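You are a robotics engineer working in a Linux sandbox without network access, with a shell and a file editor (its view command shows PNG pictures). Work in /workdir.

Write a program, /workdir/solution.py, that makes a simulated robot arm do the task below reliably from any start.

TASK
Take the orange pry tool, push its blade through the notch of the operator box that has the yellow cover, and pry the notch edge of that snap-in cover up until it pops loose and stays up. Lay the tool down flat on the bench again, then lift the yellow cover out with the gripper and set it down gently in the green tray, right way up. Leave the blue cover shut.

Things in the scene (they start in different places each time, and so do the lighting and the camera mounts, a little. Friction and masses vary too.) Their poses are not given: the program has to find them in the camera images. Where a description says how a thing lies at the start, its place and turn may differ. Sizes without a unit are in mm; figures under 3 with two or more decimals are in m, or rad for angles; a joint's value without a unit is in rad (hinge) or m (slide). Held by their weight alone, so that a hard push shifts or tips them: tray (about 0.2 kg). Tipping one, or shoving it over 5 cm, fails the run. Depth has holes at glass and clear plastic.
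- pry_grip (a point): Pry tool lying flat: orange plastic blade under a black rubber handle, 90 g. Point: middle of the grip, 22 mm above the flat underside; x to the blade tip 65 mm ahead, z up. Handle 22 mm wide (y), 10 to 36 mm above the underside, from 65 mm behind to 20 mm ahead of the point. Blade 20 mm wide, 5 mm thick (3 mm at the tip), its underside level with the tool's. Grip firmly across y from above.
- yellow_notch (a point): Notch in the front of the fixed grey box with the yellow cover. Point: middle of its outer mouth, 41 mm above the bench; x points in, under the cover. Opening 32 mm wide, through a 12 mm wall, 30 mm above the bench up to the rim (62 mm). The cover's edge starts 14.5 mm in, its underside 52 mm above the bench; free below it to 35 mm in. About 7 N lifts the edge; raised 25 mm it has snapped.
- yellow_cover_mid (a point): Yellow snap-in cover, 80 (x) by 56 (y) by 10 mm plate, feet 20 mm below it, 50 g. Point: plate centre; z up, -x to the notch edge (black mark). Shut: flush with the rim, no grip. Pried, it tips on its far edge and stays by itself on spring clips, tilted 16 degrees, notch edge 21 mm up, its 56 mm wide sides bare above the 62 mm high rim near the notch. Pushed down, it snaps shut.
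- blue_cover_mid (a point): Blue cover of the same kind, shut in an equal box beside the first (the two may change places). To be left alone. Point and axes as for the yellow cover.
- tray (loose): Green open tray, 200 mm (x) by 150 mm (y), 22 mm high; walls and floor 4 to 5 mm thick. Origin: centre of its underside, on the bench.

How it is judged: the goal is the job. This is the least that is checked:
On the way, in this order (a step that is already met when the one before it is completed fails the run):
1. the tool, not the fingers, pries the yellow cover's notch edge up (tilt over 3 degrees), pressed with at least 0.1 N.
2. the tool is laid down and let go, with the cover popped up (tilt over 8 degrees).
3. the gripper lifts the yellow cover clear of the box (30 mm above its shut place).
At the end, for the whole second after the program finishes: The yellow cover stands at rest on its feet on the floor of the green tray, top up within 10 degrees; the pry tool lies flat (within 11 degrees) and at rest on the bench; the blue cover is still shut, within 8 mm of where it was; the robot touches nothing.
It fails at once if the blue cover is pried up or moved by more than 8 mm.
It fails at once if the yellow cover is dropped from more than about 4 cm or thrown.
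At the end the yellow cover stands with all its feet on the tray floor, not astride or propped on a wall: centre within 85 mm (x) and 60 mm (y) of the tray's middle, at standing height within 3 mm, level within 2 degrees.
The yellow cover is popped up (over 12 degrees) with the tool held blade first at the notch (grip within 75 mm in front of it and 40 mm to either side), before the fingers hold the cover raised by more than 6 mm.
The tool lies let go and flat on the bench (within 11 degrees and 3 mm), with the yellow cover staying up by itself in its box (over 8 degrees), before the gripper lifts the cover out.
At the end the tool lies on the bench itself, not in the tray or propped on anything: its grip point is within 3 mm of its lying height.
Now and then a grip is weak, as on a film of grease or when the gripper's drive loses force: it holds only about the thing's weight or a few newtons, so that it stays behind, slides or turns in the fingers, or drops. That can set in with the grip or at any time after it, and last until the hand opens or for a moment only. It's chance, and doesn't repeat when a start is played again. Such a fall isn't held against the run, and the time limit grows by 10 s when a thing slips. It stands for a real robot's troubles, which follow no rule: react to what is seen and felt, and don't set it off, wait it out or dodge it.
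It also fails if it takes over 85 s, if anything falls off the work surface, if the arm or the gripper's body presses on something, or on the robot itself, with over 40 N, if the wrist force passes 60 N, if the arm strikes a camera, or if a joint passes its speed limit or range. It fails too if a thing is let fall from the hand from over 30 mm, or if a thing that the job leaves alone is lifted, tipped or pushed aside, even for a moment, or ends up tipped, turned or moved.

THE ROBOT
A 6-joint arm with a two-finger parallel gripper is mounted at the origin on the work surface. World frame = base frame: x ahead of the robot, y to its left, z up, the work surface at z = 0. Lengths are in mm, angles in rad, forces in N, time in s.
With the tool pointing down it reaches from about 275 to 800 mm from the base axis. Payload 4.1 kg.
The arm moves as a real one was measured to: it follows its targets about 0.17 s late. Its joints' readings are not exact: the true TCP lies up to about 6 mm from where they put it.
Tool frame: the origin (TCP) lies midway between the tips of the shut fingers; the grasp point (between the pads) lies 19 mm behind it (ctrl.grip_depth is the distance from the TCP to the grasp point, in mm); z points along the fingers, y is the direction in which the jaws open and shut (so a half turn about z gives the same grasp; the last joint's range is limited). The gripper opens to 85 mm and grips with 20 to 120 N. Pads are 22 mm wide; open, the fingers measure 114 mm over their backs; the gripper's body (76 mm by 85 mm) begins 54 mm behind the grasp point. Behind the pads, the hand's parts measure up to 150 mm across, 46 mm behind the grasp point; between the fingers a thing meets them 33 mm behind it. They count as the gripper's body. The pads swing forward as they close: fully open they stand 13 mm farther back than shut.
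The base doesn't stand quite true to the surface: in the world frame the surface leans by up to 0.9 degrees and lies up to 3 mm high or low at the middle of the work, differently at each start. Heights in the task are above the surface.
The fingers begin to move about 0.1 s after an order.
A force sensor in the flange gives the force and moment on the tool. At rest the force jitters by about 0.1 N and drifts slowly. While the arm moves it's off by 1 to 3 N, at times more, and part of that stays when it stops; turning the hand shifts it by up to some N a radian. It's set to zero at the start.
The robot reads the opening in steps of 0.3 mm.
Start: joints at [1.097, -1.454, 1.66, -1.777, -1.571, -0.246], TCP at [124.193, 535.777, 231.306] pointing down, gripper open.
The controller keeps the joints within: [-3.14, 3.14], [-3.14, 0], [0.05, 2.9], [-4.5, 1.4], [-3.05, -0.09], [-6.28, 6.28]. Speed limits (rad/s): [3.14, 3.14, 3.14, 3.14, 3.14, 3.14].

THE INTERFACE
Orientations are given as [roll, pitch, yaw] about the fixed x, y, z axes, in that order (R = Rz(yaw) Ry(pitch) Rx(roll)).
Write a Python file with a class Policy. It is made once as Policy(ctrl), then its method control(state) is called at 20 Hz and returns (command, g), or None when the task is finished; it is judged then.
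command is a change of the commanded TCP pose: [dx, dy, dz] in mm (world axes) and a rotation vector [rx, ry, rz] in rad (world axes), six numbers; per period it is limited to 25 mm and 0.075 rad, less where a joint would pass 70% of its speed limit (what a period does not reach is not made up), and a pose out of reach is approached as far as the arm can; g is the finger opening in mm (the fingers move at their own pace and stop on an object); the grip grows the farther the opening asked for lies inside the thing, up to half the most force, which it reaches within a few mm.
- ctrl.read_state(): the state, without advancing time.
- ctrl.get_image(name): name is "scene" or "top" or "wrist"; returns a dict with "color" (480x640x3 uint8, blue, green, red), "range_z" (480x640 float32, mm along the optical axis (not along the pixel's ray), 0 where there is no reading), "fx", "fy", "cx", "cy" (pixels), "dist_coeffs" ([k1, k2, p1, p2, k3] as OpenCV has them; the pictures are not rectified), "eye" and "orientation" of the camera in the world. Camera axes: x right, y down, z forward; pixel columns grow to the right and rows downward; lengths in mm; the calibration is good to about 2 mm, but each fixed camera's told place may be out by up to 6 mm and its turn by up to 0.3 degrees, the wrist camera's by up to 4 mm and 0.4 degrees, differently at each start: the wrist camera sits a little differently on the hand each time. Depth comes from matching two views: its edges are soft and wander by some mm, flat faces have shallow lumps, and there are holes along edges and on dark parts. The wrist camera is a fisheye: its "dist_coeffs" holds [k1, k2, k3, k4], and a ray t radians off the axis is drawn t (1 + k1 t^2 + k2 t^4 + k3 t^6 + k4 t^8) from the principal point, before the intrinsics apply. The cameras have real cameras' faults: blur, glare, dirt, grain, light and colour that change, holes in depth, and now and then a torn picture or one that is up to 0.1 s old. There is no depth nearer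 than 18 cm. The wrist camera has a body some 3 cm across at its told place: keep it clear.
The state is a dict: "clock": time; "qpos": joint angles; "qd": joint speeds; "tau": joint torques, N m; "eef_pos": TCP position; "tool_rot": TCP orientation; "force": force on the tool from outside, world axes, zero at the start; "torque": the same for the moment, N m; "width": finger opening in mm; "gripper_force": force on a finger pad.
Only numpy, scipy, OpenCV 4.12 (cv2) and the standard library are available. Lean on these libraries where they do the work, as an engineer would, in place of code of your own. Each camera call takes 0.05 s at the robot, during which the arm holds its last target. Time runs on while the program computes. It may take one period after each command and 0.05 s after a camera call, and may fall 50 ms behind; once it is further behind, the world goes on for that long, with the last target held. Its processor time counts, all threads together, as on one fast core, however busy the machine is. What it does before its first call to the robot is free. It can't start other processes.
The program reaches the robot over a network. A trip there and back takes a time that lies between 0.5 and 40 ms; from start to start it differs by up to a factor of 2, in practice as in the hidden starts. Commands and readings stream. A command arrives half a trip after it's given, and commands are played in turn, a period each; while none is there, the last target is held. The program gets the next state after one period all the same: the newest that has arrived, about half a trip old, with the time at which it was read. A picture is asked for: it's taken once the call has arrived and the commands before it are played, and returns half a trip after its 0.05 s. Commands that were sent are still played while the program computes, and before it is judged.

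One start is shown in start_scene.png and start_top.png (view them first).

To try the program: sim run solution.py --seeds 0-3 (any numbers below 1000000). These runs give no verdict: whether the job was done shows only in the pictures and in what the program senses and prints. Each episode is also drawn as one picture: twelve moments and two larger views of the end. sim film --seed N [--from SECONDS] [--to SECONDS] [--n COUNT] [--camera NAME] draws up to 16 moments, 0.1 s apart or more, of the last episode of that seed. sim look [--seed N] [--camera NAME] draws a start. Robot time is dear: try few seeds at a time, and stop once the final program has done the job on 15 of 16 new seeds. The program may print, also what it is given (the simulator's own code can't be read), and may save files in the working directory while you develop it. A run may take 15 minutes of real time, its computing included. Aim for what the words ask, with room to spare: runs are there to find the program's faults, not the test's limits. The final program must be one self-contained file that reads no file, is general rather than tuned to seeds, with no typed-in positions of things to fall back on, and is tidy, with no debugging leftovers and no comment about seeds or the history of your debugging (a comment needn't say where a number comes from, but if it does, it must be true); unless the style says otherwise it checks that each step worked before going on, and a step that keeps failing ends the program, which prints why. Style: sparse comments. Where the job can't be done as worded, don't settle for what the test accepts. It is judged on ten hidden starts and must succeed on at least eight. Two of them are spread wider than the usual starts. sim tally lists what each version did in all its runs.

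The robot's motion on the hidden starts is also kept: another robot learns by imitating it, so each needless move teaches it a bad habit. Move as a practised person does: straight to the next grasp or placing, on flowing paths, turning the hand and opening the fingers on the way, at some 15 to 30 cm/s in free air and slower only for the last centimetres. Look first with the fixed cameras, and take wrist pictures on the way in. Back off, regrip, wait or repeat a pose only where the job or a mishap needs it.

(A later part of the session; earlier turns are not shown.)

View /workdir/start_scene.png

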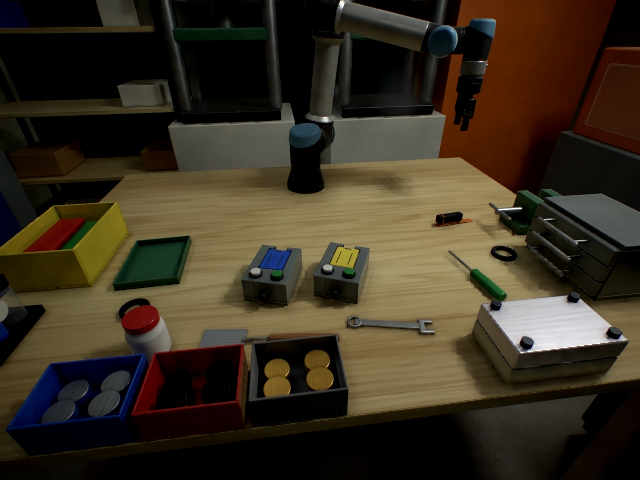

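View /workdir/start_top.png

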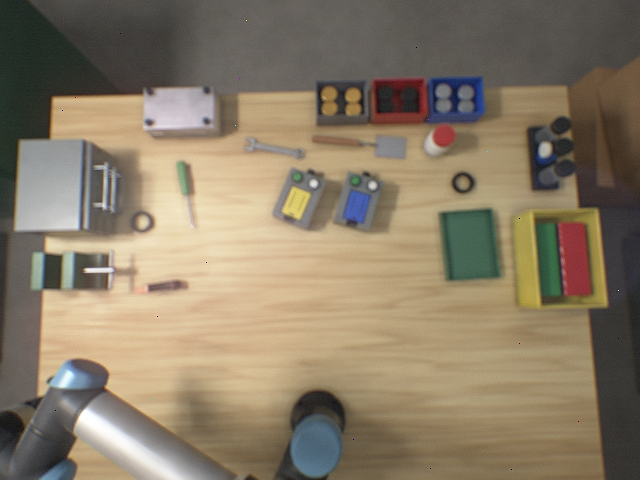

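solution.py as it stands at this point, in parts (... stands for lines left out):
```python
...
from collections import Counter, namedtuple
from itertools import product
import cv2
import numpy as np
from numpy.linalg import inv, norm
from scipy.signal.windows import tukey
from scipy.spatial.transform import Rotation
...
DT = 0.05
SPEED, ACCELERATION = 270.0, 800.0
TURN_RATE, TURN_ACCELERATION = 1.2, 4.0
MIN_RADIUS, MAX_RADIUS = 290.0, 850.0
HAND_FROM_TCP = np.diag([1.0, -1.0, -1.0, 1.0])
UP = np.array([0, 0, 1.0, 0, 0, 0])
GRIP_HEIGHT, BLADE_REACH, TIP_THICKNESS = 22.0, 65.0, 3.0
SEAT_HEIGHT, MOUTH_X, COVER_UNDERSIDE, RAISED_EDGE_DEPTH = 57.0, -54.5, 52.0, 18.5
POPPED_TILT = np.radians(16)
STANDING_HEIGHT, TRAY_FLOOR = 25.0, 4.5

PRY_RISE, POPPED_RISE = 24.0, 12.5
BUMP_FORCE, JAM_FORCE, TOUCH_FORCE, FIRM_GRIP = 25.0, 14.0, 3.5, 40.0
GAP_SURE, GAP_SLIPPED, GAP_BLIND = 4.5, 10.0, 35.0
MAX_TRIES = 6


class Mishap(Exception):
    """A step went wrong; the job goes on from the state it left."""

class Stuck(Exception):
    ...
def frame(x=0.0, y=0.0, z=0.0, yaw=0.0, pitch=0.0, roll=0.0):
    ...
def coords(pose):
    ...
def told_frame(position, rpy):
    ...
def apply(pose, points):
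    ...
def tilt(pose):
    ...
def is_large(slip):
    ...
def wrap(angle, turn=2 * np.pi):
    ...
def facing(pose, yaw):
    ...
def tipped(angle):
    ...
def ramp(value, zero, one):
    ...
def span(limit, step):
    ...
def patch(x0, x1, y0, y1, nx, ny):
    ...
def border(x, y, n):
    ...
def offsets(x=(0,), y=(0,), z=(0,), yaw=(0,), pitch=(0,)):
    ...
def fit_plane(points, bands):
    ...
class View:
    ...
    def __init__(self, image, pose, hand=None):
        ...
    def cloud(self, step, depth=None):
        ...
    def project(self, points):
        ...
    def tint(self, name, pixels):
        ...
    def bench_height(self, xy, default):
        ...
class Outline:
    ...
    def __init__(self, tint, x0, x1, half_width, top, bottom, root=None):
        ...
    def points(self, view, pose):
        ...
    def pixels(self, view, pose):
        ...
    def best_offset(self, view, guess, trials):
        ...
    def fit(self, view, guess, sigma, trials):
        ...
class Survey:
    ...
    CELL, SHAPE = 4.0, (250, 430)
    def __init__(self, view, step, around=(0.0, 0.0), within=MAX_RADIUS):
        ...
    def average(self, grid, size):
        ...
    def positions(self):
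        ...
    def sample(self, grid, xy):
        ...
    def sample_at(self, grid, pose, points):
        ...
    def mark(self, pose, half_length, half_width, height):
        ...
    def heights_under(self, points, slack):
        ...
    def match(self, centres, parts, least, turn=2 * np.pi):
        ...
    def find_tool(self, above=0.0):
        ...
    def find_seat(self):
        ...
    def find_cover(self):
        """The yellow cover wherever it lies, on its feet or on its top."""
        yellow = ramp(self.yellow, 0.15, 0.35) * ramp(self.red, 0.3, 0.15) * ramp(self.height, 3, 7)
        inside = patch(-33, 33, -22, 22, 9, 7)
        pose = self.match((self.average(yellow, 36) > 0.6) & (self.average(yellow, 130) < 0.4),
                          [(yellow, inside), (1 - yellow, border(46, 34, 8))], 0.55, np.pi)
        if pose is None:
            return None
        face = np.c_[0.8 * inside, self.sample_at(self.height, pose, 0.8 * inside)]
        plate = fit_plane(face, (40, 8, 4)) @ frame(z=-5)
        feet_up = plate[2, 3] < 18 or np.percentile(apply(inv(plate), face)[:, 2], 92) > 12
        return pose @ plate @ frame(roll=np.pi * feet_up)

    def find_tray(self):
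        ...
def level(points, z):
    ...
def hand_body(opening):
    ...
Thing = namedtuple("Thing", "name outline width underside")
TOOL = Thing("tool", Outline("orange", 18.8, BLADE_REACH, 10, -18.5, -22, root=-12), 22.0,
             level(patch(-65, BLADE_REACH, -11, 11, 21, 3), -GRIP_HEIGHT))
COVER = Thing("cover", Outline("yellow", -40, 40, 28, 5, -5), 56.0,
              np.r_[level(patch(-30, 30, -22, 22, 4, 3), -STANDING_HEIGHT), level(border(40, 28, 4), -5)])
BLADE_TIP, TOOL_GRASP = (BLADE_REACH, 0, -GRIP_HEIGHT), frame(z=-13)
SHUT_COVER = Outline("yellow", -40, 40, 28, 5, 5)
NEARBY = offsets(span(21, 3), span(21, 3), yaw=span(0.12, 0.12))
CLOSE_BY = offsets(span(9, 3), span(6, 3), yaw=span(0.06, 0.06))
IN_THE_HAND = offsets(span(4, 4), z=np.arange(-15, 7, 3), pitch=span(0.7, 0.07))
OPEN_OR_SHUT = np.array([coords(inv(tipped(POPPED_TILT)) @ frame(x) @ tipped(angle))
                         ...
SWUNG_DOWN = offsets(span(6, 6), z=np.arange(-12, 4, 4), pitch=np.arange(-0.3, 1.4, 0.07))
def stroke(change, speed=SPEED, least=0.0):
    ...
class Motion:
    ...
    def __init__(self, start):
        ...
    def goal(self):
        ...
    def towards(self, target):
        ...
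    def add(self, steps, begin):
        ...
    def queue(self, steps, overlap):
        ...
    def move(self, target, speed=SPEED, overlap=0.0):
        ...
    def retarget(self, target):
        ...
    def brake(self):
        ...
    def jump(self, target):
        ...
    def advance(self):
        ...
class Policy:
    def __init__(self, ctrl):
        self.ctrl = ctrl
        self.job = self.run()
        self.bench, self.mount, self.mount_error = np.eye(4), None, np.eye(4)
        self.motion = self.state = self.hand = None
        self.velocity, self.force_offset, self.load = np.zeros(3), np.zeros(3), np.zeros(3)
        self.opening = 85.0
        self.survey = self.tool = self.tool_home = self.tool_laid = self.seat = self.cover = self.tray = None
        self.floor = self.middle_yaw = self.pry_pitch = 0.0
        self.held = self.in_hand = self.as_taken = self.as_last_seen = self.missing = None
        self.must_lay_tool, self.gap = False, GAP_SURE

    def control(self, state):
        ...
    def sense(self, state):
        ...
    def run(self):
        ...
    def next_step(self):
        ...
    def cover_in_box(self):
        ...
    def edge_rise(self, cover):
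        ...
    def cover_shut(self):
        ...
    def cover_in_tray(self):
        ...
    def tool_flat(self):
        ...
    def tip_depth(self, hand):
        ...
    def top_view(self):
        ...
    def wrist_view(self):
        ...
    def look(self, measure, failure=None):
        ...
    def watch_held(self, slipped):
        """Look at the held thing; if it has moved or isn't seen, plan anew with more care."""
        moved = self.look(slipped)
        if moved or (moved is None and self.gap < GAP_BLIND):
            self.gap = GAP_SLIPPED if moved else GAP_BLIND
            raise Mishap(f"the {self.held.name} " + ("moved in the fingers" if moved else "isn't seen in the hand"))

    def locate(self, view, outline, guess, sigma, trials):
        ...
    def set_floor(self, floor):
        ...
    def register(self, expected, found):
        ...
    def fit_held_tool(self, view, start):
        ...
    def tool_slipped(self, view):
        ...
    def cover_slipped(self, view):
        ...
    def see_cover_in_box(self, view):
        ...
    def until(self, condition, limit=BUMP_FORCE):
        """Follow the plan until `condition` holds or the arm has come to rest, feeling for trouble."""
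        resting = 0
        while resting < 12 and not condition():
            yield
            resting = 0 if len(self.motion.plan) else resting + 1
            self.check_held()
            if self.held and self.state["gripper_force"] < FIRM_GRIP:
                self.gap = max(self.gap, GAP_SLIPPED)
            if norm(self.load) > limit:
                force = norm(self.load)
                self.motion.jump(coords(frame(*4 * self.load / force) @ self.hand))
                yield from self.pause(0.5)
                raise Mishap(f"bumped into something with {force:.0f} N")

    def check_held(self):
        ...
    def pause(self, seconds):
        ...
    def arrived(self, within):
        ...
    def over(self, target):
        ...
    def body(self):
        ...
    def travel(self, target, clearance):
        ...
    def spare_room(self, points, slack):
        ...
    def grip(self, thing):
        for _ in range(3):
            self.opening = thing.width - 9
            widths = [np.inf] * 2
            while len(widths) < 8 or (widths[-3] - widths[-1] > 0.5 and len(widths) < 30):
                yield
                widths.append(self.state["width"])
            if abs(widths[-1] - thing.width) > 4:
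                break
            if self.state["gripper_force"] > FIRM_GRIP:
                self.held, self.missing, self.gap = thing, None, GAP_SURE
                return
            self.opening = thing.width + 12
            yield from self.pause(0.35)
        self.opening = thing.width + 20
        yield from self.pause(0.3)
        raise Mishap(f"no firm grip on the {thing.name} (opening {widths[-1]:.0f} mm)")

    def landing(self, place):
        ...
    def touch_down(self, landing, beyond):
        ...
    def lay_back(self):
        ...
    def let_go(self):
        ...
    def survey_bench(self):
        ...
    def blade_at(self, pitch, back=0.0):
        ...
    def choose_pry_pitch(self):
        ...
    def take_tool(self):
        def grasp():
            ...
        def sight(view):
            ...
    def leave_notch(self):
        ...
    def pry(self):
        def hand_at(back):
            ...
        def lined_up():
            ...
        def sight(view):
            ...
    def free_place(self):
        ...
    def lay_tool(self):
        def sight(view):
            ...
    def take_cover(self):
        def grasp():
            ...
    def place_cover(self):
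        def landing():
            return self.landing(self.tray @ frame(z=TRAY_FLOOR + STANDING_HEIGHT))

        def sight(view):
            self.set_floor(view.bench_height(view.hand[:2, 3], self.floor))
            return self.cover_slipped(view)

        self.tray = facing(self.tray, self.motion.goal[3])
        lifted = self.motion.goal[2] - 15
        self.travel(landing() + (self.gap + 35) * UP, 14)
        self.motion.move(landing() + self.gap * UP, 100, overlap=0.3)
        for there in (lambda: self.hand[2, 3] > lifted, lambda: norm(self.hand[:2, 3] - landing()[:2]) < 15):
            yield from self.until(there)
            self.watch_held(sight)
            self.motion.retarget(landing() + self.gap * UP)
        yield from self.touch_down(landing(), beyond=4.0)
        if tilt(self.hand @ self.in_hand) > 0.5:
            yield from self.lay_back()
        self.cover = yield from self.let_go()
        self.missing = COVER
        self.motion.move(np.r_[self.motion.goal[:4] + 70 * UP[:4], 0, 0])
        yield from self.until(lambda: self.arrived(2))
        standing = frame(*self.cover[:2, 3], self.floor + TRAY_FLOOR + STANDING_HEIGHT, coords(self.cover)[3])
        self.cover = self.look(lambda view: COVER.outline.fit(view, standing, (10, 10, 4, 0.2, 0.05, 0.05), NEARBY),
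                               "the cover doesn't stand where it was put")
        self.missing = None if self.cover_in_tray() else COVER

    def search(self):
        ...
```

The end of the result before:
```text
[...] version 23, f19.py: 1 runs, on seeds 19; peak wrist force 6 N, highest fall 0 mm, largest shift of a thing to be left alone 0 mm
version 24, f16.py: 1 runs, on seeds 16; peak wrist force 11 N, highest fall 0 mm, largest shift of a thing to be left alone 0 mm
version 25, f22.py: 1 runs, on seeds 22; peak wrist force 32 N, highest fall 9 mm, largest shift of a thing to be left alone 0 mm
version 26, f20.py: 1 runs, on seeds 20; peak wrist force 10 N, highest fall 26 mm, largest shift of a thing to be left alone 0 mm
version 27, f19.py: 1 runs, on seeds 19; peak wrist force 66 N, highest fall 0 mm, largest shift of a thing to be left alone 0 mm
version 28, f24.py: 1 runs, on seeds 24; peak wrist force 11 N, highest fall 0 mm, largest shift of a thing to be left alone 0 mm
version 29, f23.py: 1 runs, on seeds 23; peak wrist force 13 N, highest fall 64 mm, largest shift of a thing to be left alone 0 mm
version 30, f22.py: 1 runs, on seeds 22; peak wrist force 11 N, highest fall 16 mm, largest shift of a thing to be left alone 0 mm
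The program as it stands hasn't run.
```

```bash
cd /workdir && cat fault_tail.py; cat o19.txt o22.txt; ls logs; cat dump.py fits.py; sim film --seed 19 --from 12.6 --to 15.5 --camera wrist
```

```text
_Dev=Policy
class Policy(_Dev):
    t0=None; f_over=False; gg=None
    def control(s,st):
        step,delay,force,dur=FAULT
        real=st['gripper_force']
        if s.gg is not None and not s.f_over: st=dict(st,gripper_force=60.0)
        r=super().control(st)
        if r is None: return r
        if s.t0 is None and s.tag==step: s.t0=st['clock']+delay
        if s.t0 is not None and not s.f_over and st['clock']>=s.t0:
            if s.held is None or st['clock']>s.t0+dur: s.f_over=True; return r
            if s.gg is None: s.w=s.held.width; s.gg=s.w-0.3 if force else s.w+3; print('FAULT on at %.1f'%st['clock'],np.round(coords(s.hand),1)); s.n=0
            s.n+=1
            if force and s.n>5 and real>0: s.gg+=np.clip(0.006*(real-force),-.05,.05)
            elif force and s.n>5: s.gg-=0.02*1.5**min(s.n,12) if s.n>12 else 0.03
            return r[0],max(s.gg,0)
        return r
== ('place_cover',0.1,0.6,0.95)
seed 19: stopped at 15.52 s: the force at the wrist passed 60 N (15.52 s, 0.22 s of it while the program computed)
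  peaks : {'wrist_N': 66.05, 'joint_speed': 0.54}
  printed:
    0.0 survey_bench; 0.5 take_tool; 3.6 pry; 8.8 lay_tool; 10.4 take_cover; 12.6 place_cover; FAULT on at 12.7 [484.1 190.5  68.6  -0.   -0.   -0. ]
seed 19 drawn, picture: /workdir/pics/film_105_19.png
1 run
== ('place_cover',0.25,0,0.3)
seed 22: ran (26.28 s, 0.3 s of it while the program computed)
  peaks : {'wrist_N': 11.07, 'joint_speed': 0.44}
  printed:
    0.0 survey_bench; 0.6 take_tool; 4.9 pry; 9.3 lay_tool; 11.0 take_cover; 13.1 place_cover; FAULT on at 13.4 [6.367e+02 1.607e+02 7.090e+01 5.000e-01 0.000e+00 0.000e+00]
    13.6 s, place_cover: the cover moved in the fingers
    13.9 place_cover; 13.9 s, place_cover: the cover slipped out of the fingers
    14.2 search; 15.1 s, search: the cover isn't seen
    15.6 search; 16.2 s, search: the cover isn't seen
    16.8 search; 17.4 s, search: the cover isn't seen
    17.9 search; 18.6 take_cover; 20.6 place_cover; 24.9 end; The cover stands in the tray and the tool lies on the bench.
    tool0 [438. 300.] log /workdir/logs/r1799216912_20912 mount y -0.0
seed 22 drawn, picture: /workdir/pics/film_104_22.png
1 run
e0.pkl
r1799216912_20912
r1799216912_20915
r1799216912_20918
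import pickle,sys,numpy as np
np.set_printoptions(precision=1,suppress=True,linewidth=200)
log,*_=pickle.load(open(__import__('glob').glob('logs/*'+sys.argv[1])[0]+'/log.pkl','rb'))
a,b=float(sys.argv[2]),float(sys.argv[3]); st=int(sys.argv[4]) if len(sys.argv)>4 else 1
for l in log[::st]:
    if a<=l['clock']<=b and 'cmd' in l: print('%.2f'%l['clock'],l['tag'],l['cmd'][:3],l['pose'][:3],'F',l['load'],'M',np.round(l['torque']*100,0),'w %.1f gf %.0f'%(l['width'],l['gripper_force']))
from solution import *
import pickle,sys,glob
np.set_printoptions(precision=1,suppress=True,linewidth=200)
d=glob.glob('logs/*'+sys.argv[1])[0]
log,ev,bench=pickle.load(open(d+'/log.pkl','rb')); pics=[p for f in sorted(glob.glob(d+'/p*')) for p in pickle.load(open(f,'rb'))]
ims={i:p[1]['color'].copy() for i,p in enumerate(pics)}
deg=np.array([1,1,1,57.3,57.3,57.3])
for i,tint,shut,pose,hand,guess,sigma,trials,r in ev:
    O=TOOL.outline if tint=='orange' else SHUT_COVER if shut else COVER.outline
    print(i,'%.2f'%pics[i][2]['clock'],pics[i][0][:-6],tint,None if r is None else 'd %s  abs %s  hand %s'%(coords(inv(guess)@r)*deg,coords(r)*deg,coords(inv(hand)@r)*deg))
    v=View(pics[i][1],pose,hand)
    for p in O.pixels(v,guess if r is None else r): cv2.circle(ims[i],tuple(np.rint(p).astype(int)),1,(0,0,255) if r is None else (255,255,0),-1)
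T=[]
for i,im in ims.items():
    if i<2 or i==3: continue
    im=im[0:400,130:530].copy() if 'top' not in pics[i][0] else cv2.resize(im[60:420,140:500],(400,400)); cv2.putText(im,'%d %s %.1f'%(i,pics[i][0],pics[i][2]['clock']),(5,390),0,0.55,(255,255,0),2); T.append(im)
T=T[:25]
while len(T)%5: T.append(T[0]*0)
cv2.imwrite('v/a.png',np.vstack([np.hstack(T[i:i+5]) for i in range(0,len(T),5)]))
picture: /workdir/pics/part_5_19.png
```

View /workdir/pics/part_5_19.png

View /workdir/pics/film_105_19.png

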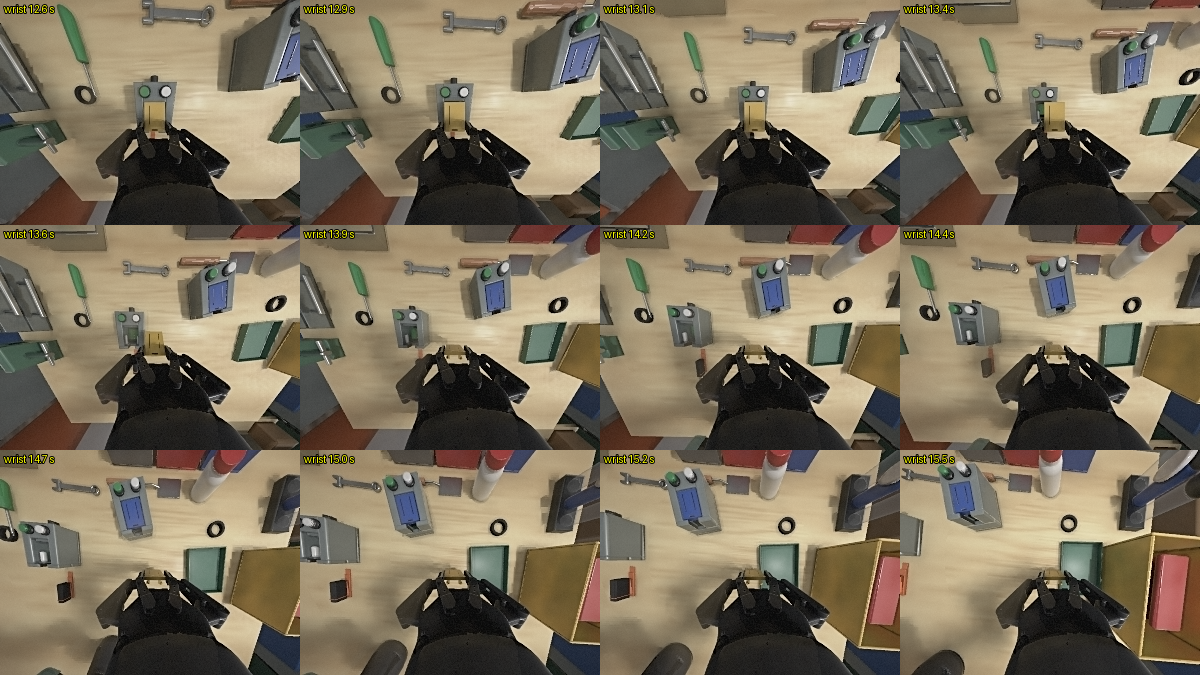

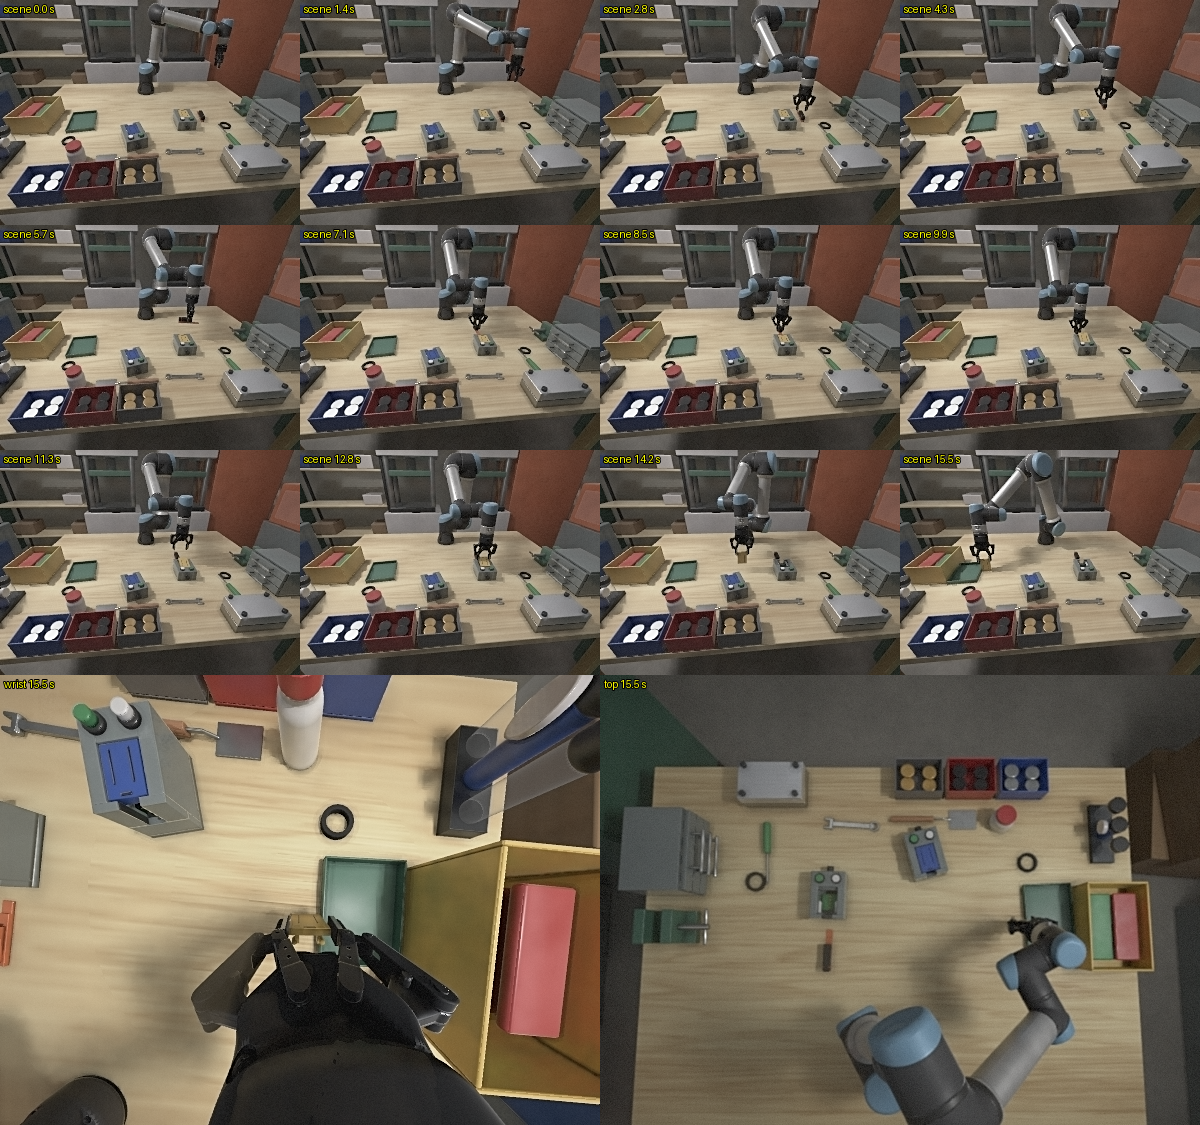

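```bash
cd /workdir && cat > t9.py <<'E'
from solution import *
import pickle,sys,glob
d=glob.glob('logs/*20912')[0]
log,ev,bench=pickle.load(open(d+'/log.pkl','rb')); pics=[p for f in sorted(glob.glob(d+'/p*')) for p in pickle.load(open(f,'rb'))]
T=[]
for i,(tag,im,st) in enumerate(pics):
    if not tag.startswith('search'): continue
    pose=inv(bench)@told_frame(im['eye'],im['orientation'])
    w='wrist' in tag
    v=View(im,pose,np.eye(4) if w else None)
    s=Survey(v,2 if w else 1,st['eef_pos'][:2],300)
    r=s.find_cover()
    c=np.rint((st['eef_pos'][:2]-s.origin)/4).astype(int)
    sl=np.s_[c[0]-40:c[0]+40,c[1]-40:c[1]+40]
    print(i,tag,None if r is None else coords(r).round(2))
    if len(T)<4:
        f=lambda a,lo,hi: cv2.resize(cv2.applyColorMap((ramp(a[sl],lo,hi)*255).astype(np.uint8),cv2.COLORMAP_JET),(300,300),interpolation=0)
        T.append(np.hstack([cv2.resize(im['color'],(400,300)),f(s.yellow,0,0.6),f(s.red,-0.3,0.3),f(s.height,0,80)]))
cv2.imwrite('v/a.png',np.vstack(T))
E
python3 t9.py
```

View /workdir/v/a.png

```text
11 search:wrist None
12 search:top None
13 search:top None
14 search:top None
15 search:wrist None
16 search:top None
17 search:top None
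18 search:top None
19 search:wrist None
20 search:top None
21 search:top None
22 search:top None
23 search:wrist [6.5252e+02 1.6907e+02 6.8400e+01 5.5000e-01 1.6000e-01 1.0000e-02]
24 search:wrist [6.5253e+02 1.6905e+02 6.7590e+01 5.5000e-01 1.2000e-01 1.0000e-02]
```

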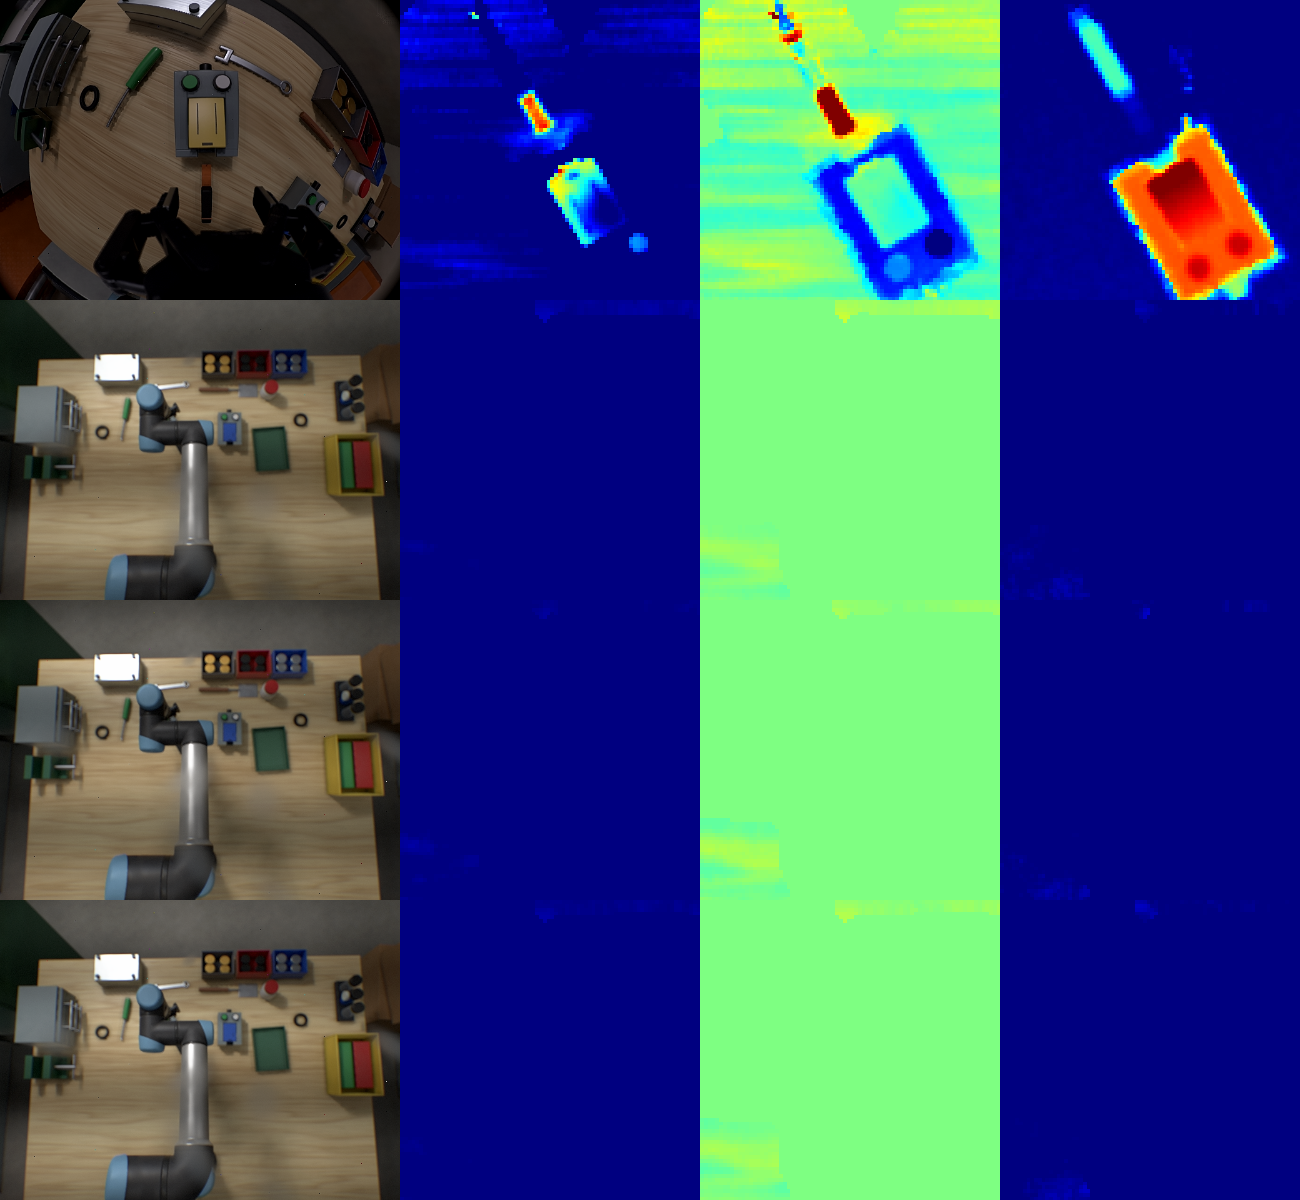

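```bash
cd /workdir && python3 - <<'E'
s=open('solution.py').read()
s=s.replace("""        yellow = ramp(self.yellow, 0.15, 0.35) * ramp(self.red, 0.3, 0.15) * ramp(self.height, 3, 7)
""","""        # Glare can bleach it to the bench's own hue; then only its height sets it apart.
        hue = ramp(self.yellow + 0.35 * ramp(self.height, 10, 20), 0.15, 0.35)
        yellow = hue * ramp(np.abs(self.red), 0.3, 0.18) * ramp(self.height, 3, 7)
""")
s=s.replace("GAP_SURE, GAP_SLIPPED, GAP_BLIND = 4.5, 10.0, 35.0","GAP_SURE, GAP_SLIPPED, GAP_BLIND = 4.5, 10.0, 42.0")
s=s.replace("""        self.must_lay_tool, self.gap = False, GAP_SURE
""","""        self.must_lay_tool, self.gap, self.recheck_at = False, GAP_SURE, np.inf
""")
s=s.replace("""                self.gap = max(self.gap, GAP_SLIPPED)
            if norm""","""                self.gap = max(self.gap, GAP_SLIPPED)
                self.recheck_at = min(self.recheck_at, self.state["clock"] + 0.3)
            if self.held is COVER and self.state["clock"] > self.recheck_at:
                self.watch_held(self.cover_slipped)
            if norm""")
s=s.replace("""        moved = self.look(slipped)
        if moved or""","""        moved, self.recheck_at = self.look(slipped), np.inf
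        if moved or""")
s=s.replace("""                self.held, self.missing, self.gap = thing, None, GAP_SURE
""","""                self.held, self.missing, self.gap, self.recheck_at = thing, None, GAP_SURE, np.inf
""")
s=s.replace("""        self.travel(landing() + (self.gap + 35) * UP, 14)
        self.motion.move(landing() + self.gap * UP, 100, overlap=0.3)
        for there in (lambda: self.hand[2, 3] > lifted, lambda: norm(self.hand[:2, 3] - landing()[:2]) < 15):
""","""        # High enough for a cover that has swung down in the fingers to be seen before it can strike.
        self.travel(np.r_[landing()[:2], self.floor + 100, landing()[3:]], 14)
        self.motion.move(landing() + self.gap * UP, 150, overlap=0.35)
        for there in (lambda: self.hand[2, 3] > lifted, lambda: norm(self.hand[:2, 3] - landing()[:2]) < 35):
""")
open('solution.py','w').write(s)
E
python3 t9.py; sed -i 's/20912/20918/' t9.py; python3 t9.py;  sed -i 's/20918/20915/' t9.py; python3 t9.py
```

```text
11 search:wrist [ 6.5088e+02  1.6813e+02  7.0310e+01  5.2000e-01  2.7000e-01 -1.0000e-02]
12 search:top None
13 search:top None
14 search:top None
15 search:wrist [ 6.5261e+02  1.6923e+02  6.9910e+01  5.3000e-01  2.7000e-01 -1.0000e-02]
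16 search:top None
17 search:top None
18 search:top None
19 search:wrist [ 6.5243e+02  1.6930e+02  6.9670e+01  5.3000e-01  2.5000e-01 -0.0000e+00]
20 search:top None
21 search:top None
22 search:top None
23 search:wrist [ 6.5263e+02  1.6942e+02  6.7900e+01  5.3000e-01  1.4000e-01 -1.0000e-02]
24 search:wrist [ 6.5257e+02  1.6934e+02  6.8390e+01  5.3000e-01  1.7000e-01 -2.0000e-02]
11 search:wrist [ 4.6184e+02  9.8500e+00  2.8110e+01  7.6000e-01 -0.0000e+00 -1.0000e-02]
12 search:wrist [ 4.6229e+02  9.6300e+00  2.8120e+01  7.8000e-01 -1.0000e-02 -1.0000e-02]
Traceback (most recent call last):
  File "/workdir/t9.py", line 19, in <module>
    cv2.imwrite('v/a.png',np.vstack(T))
                          ~~~~~~~~~^^^
ValueError: need at least one array to concatenate
```

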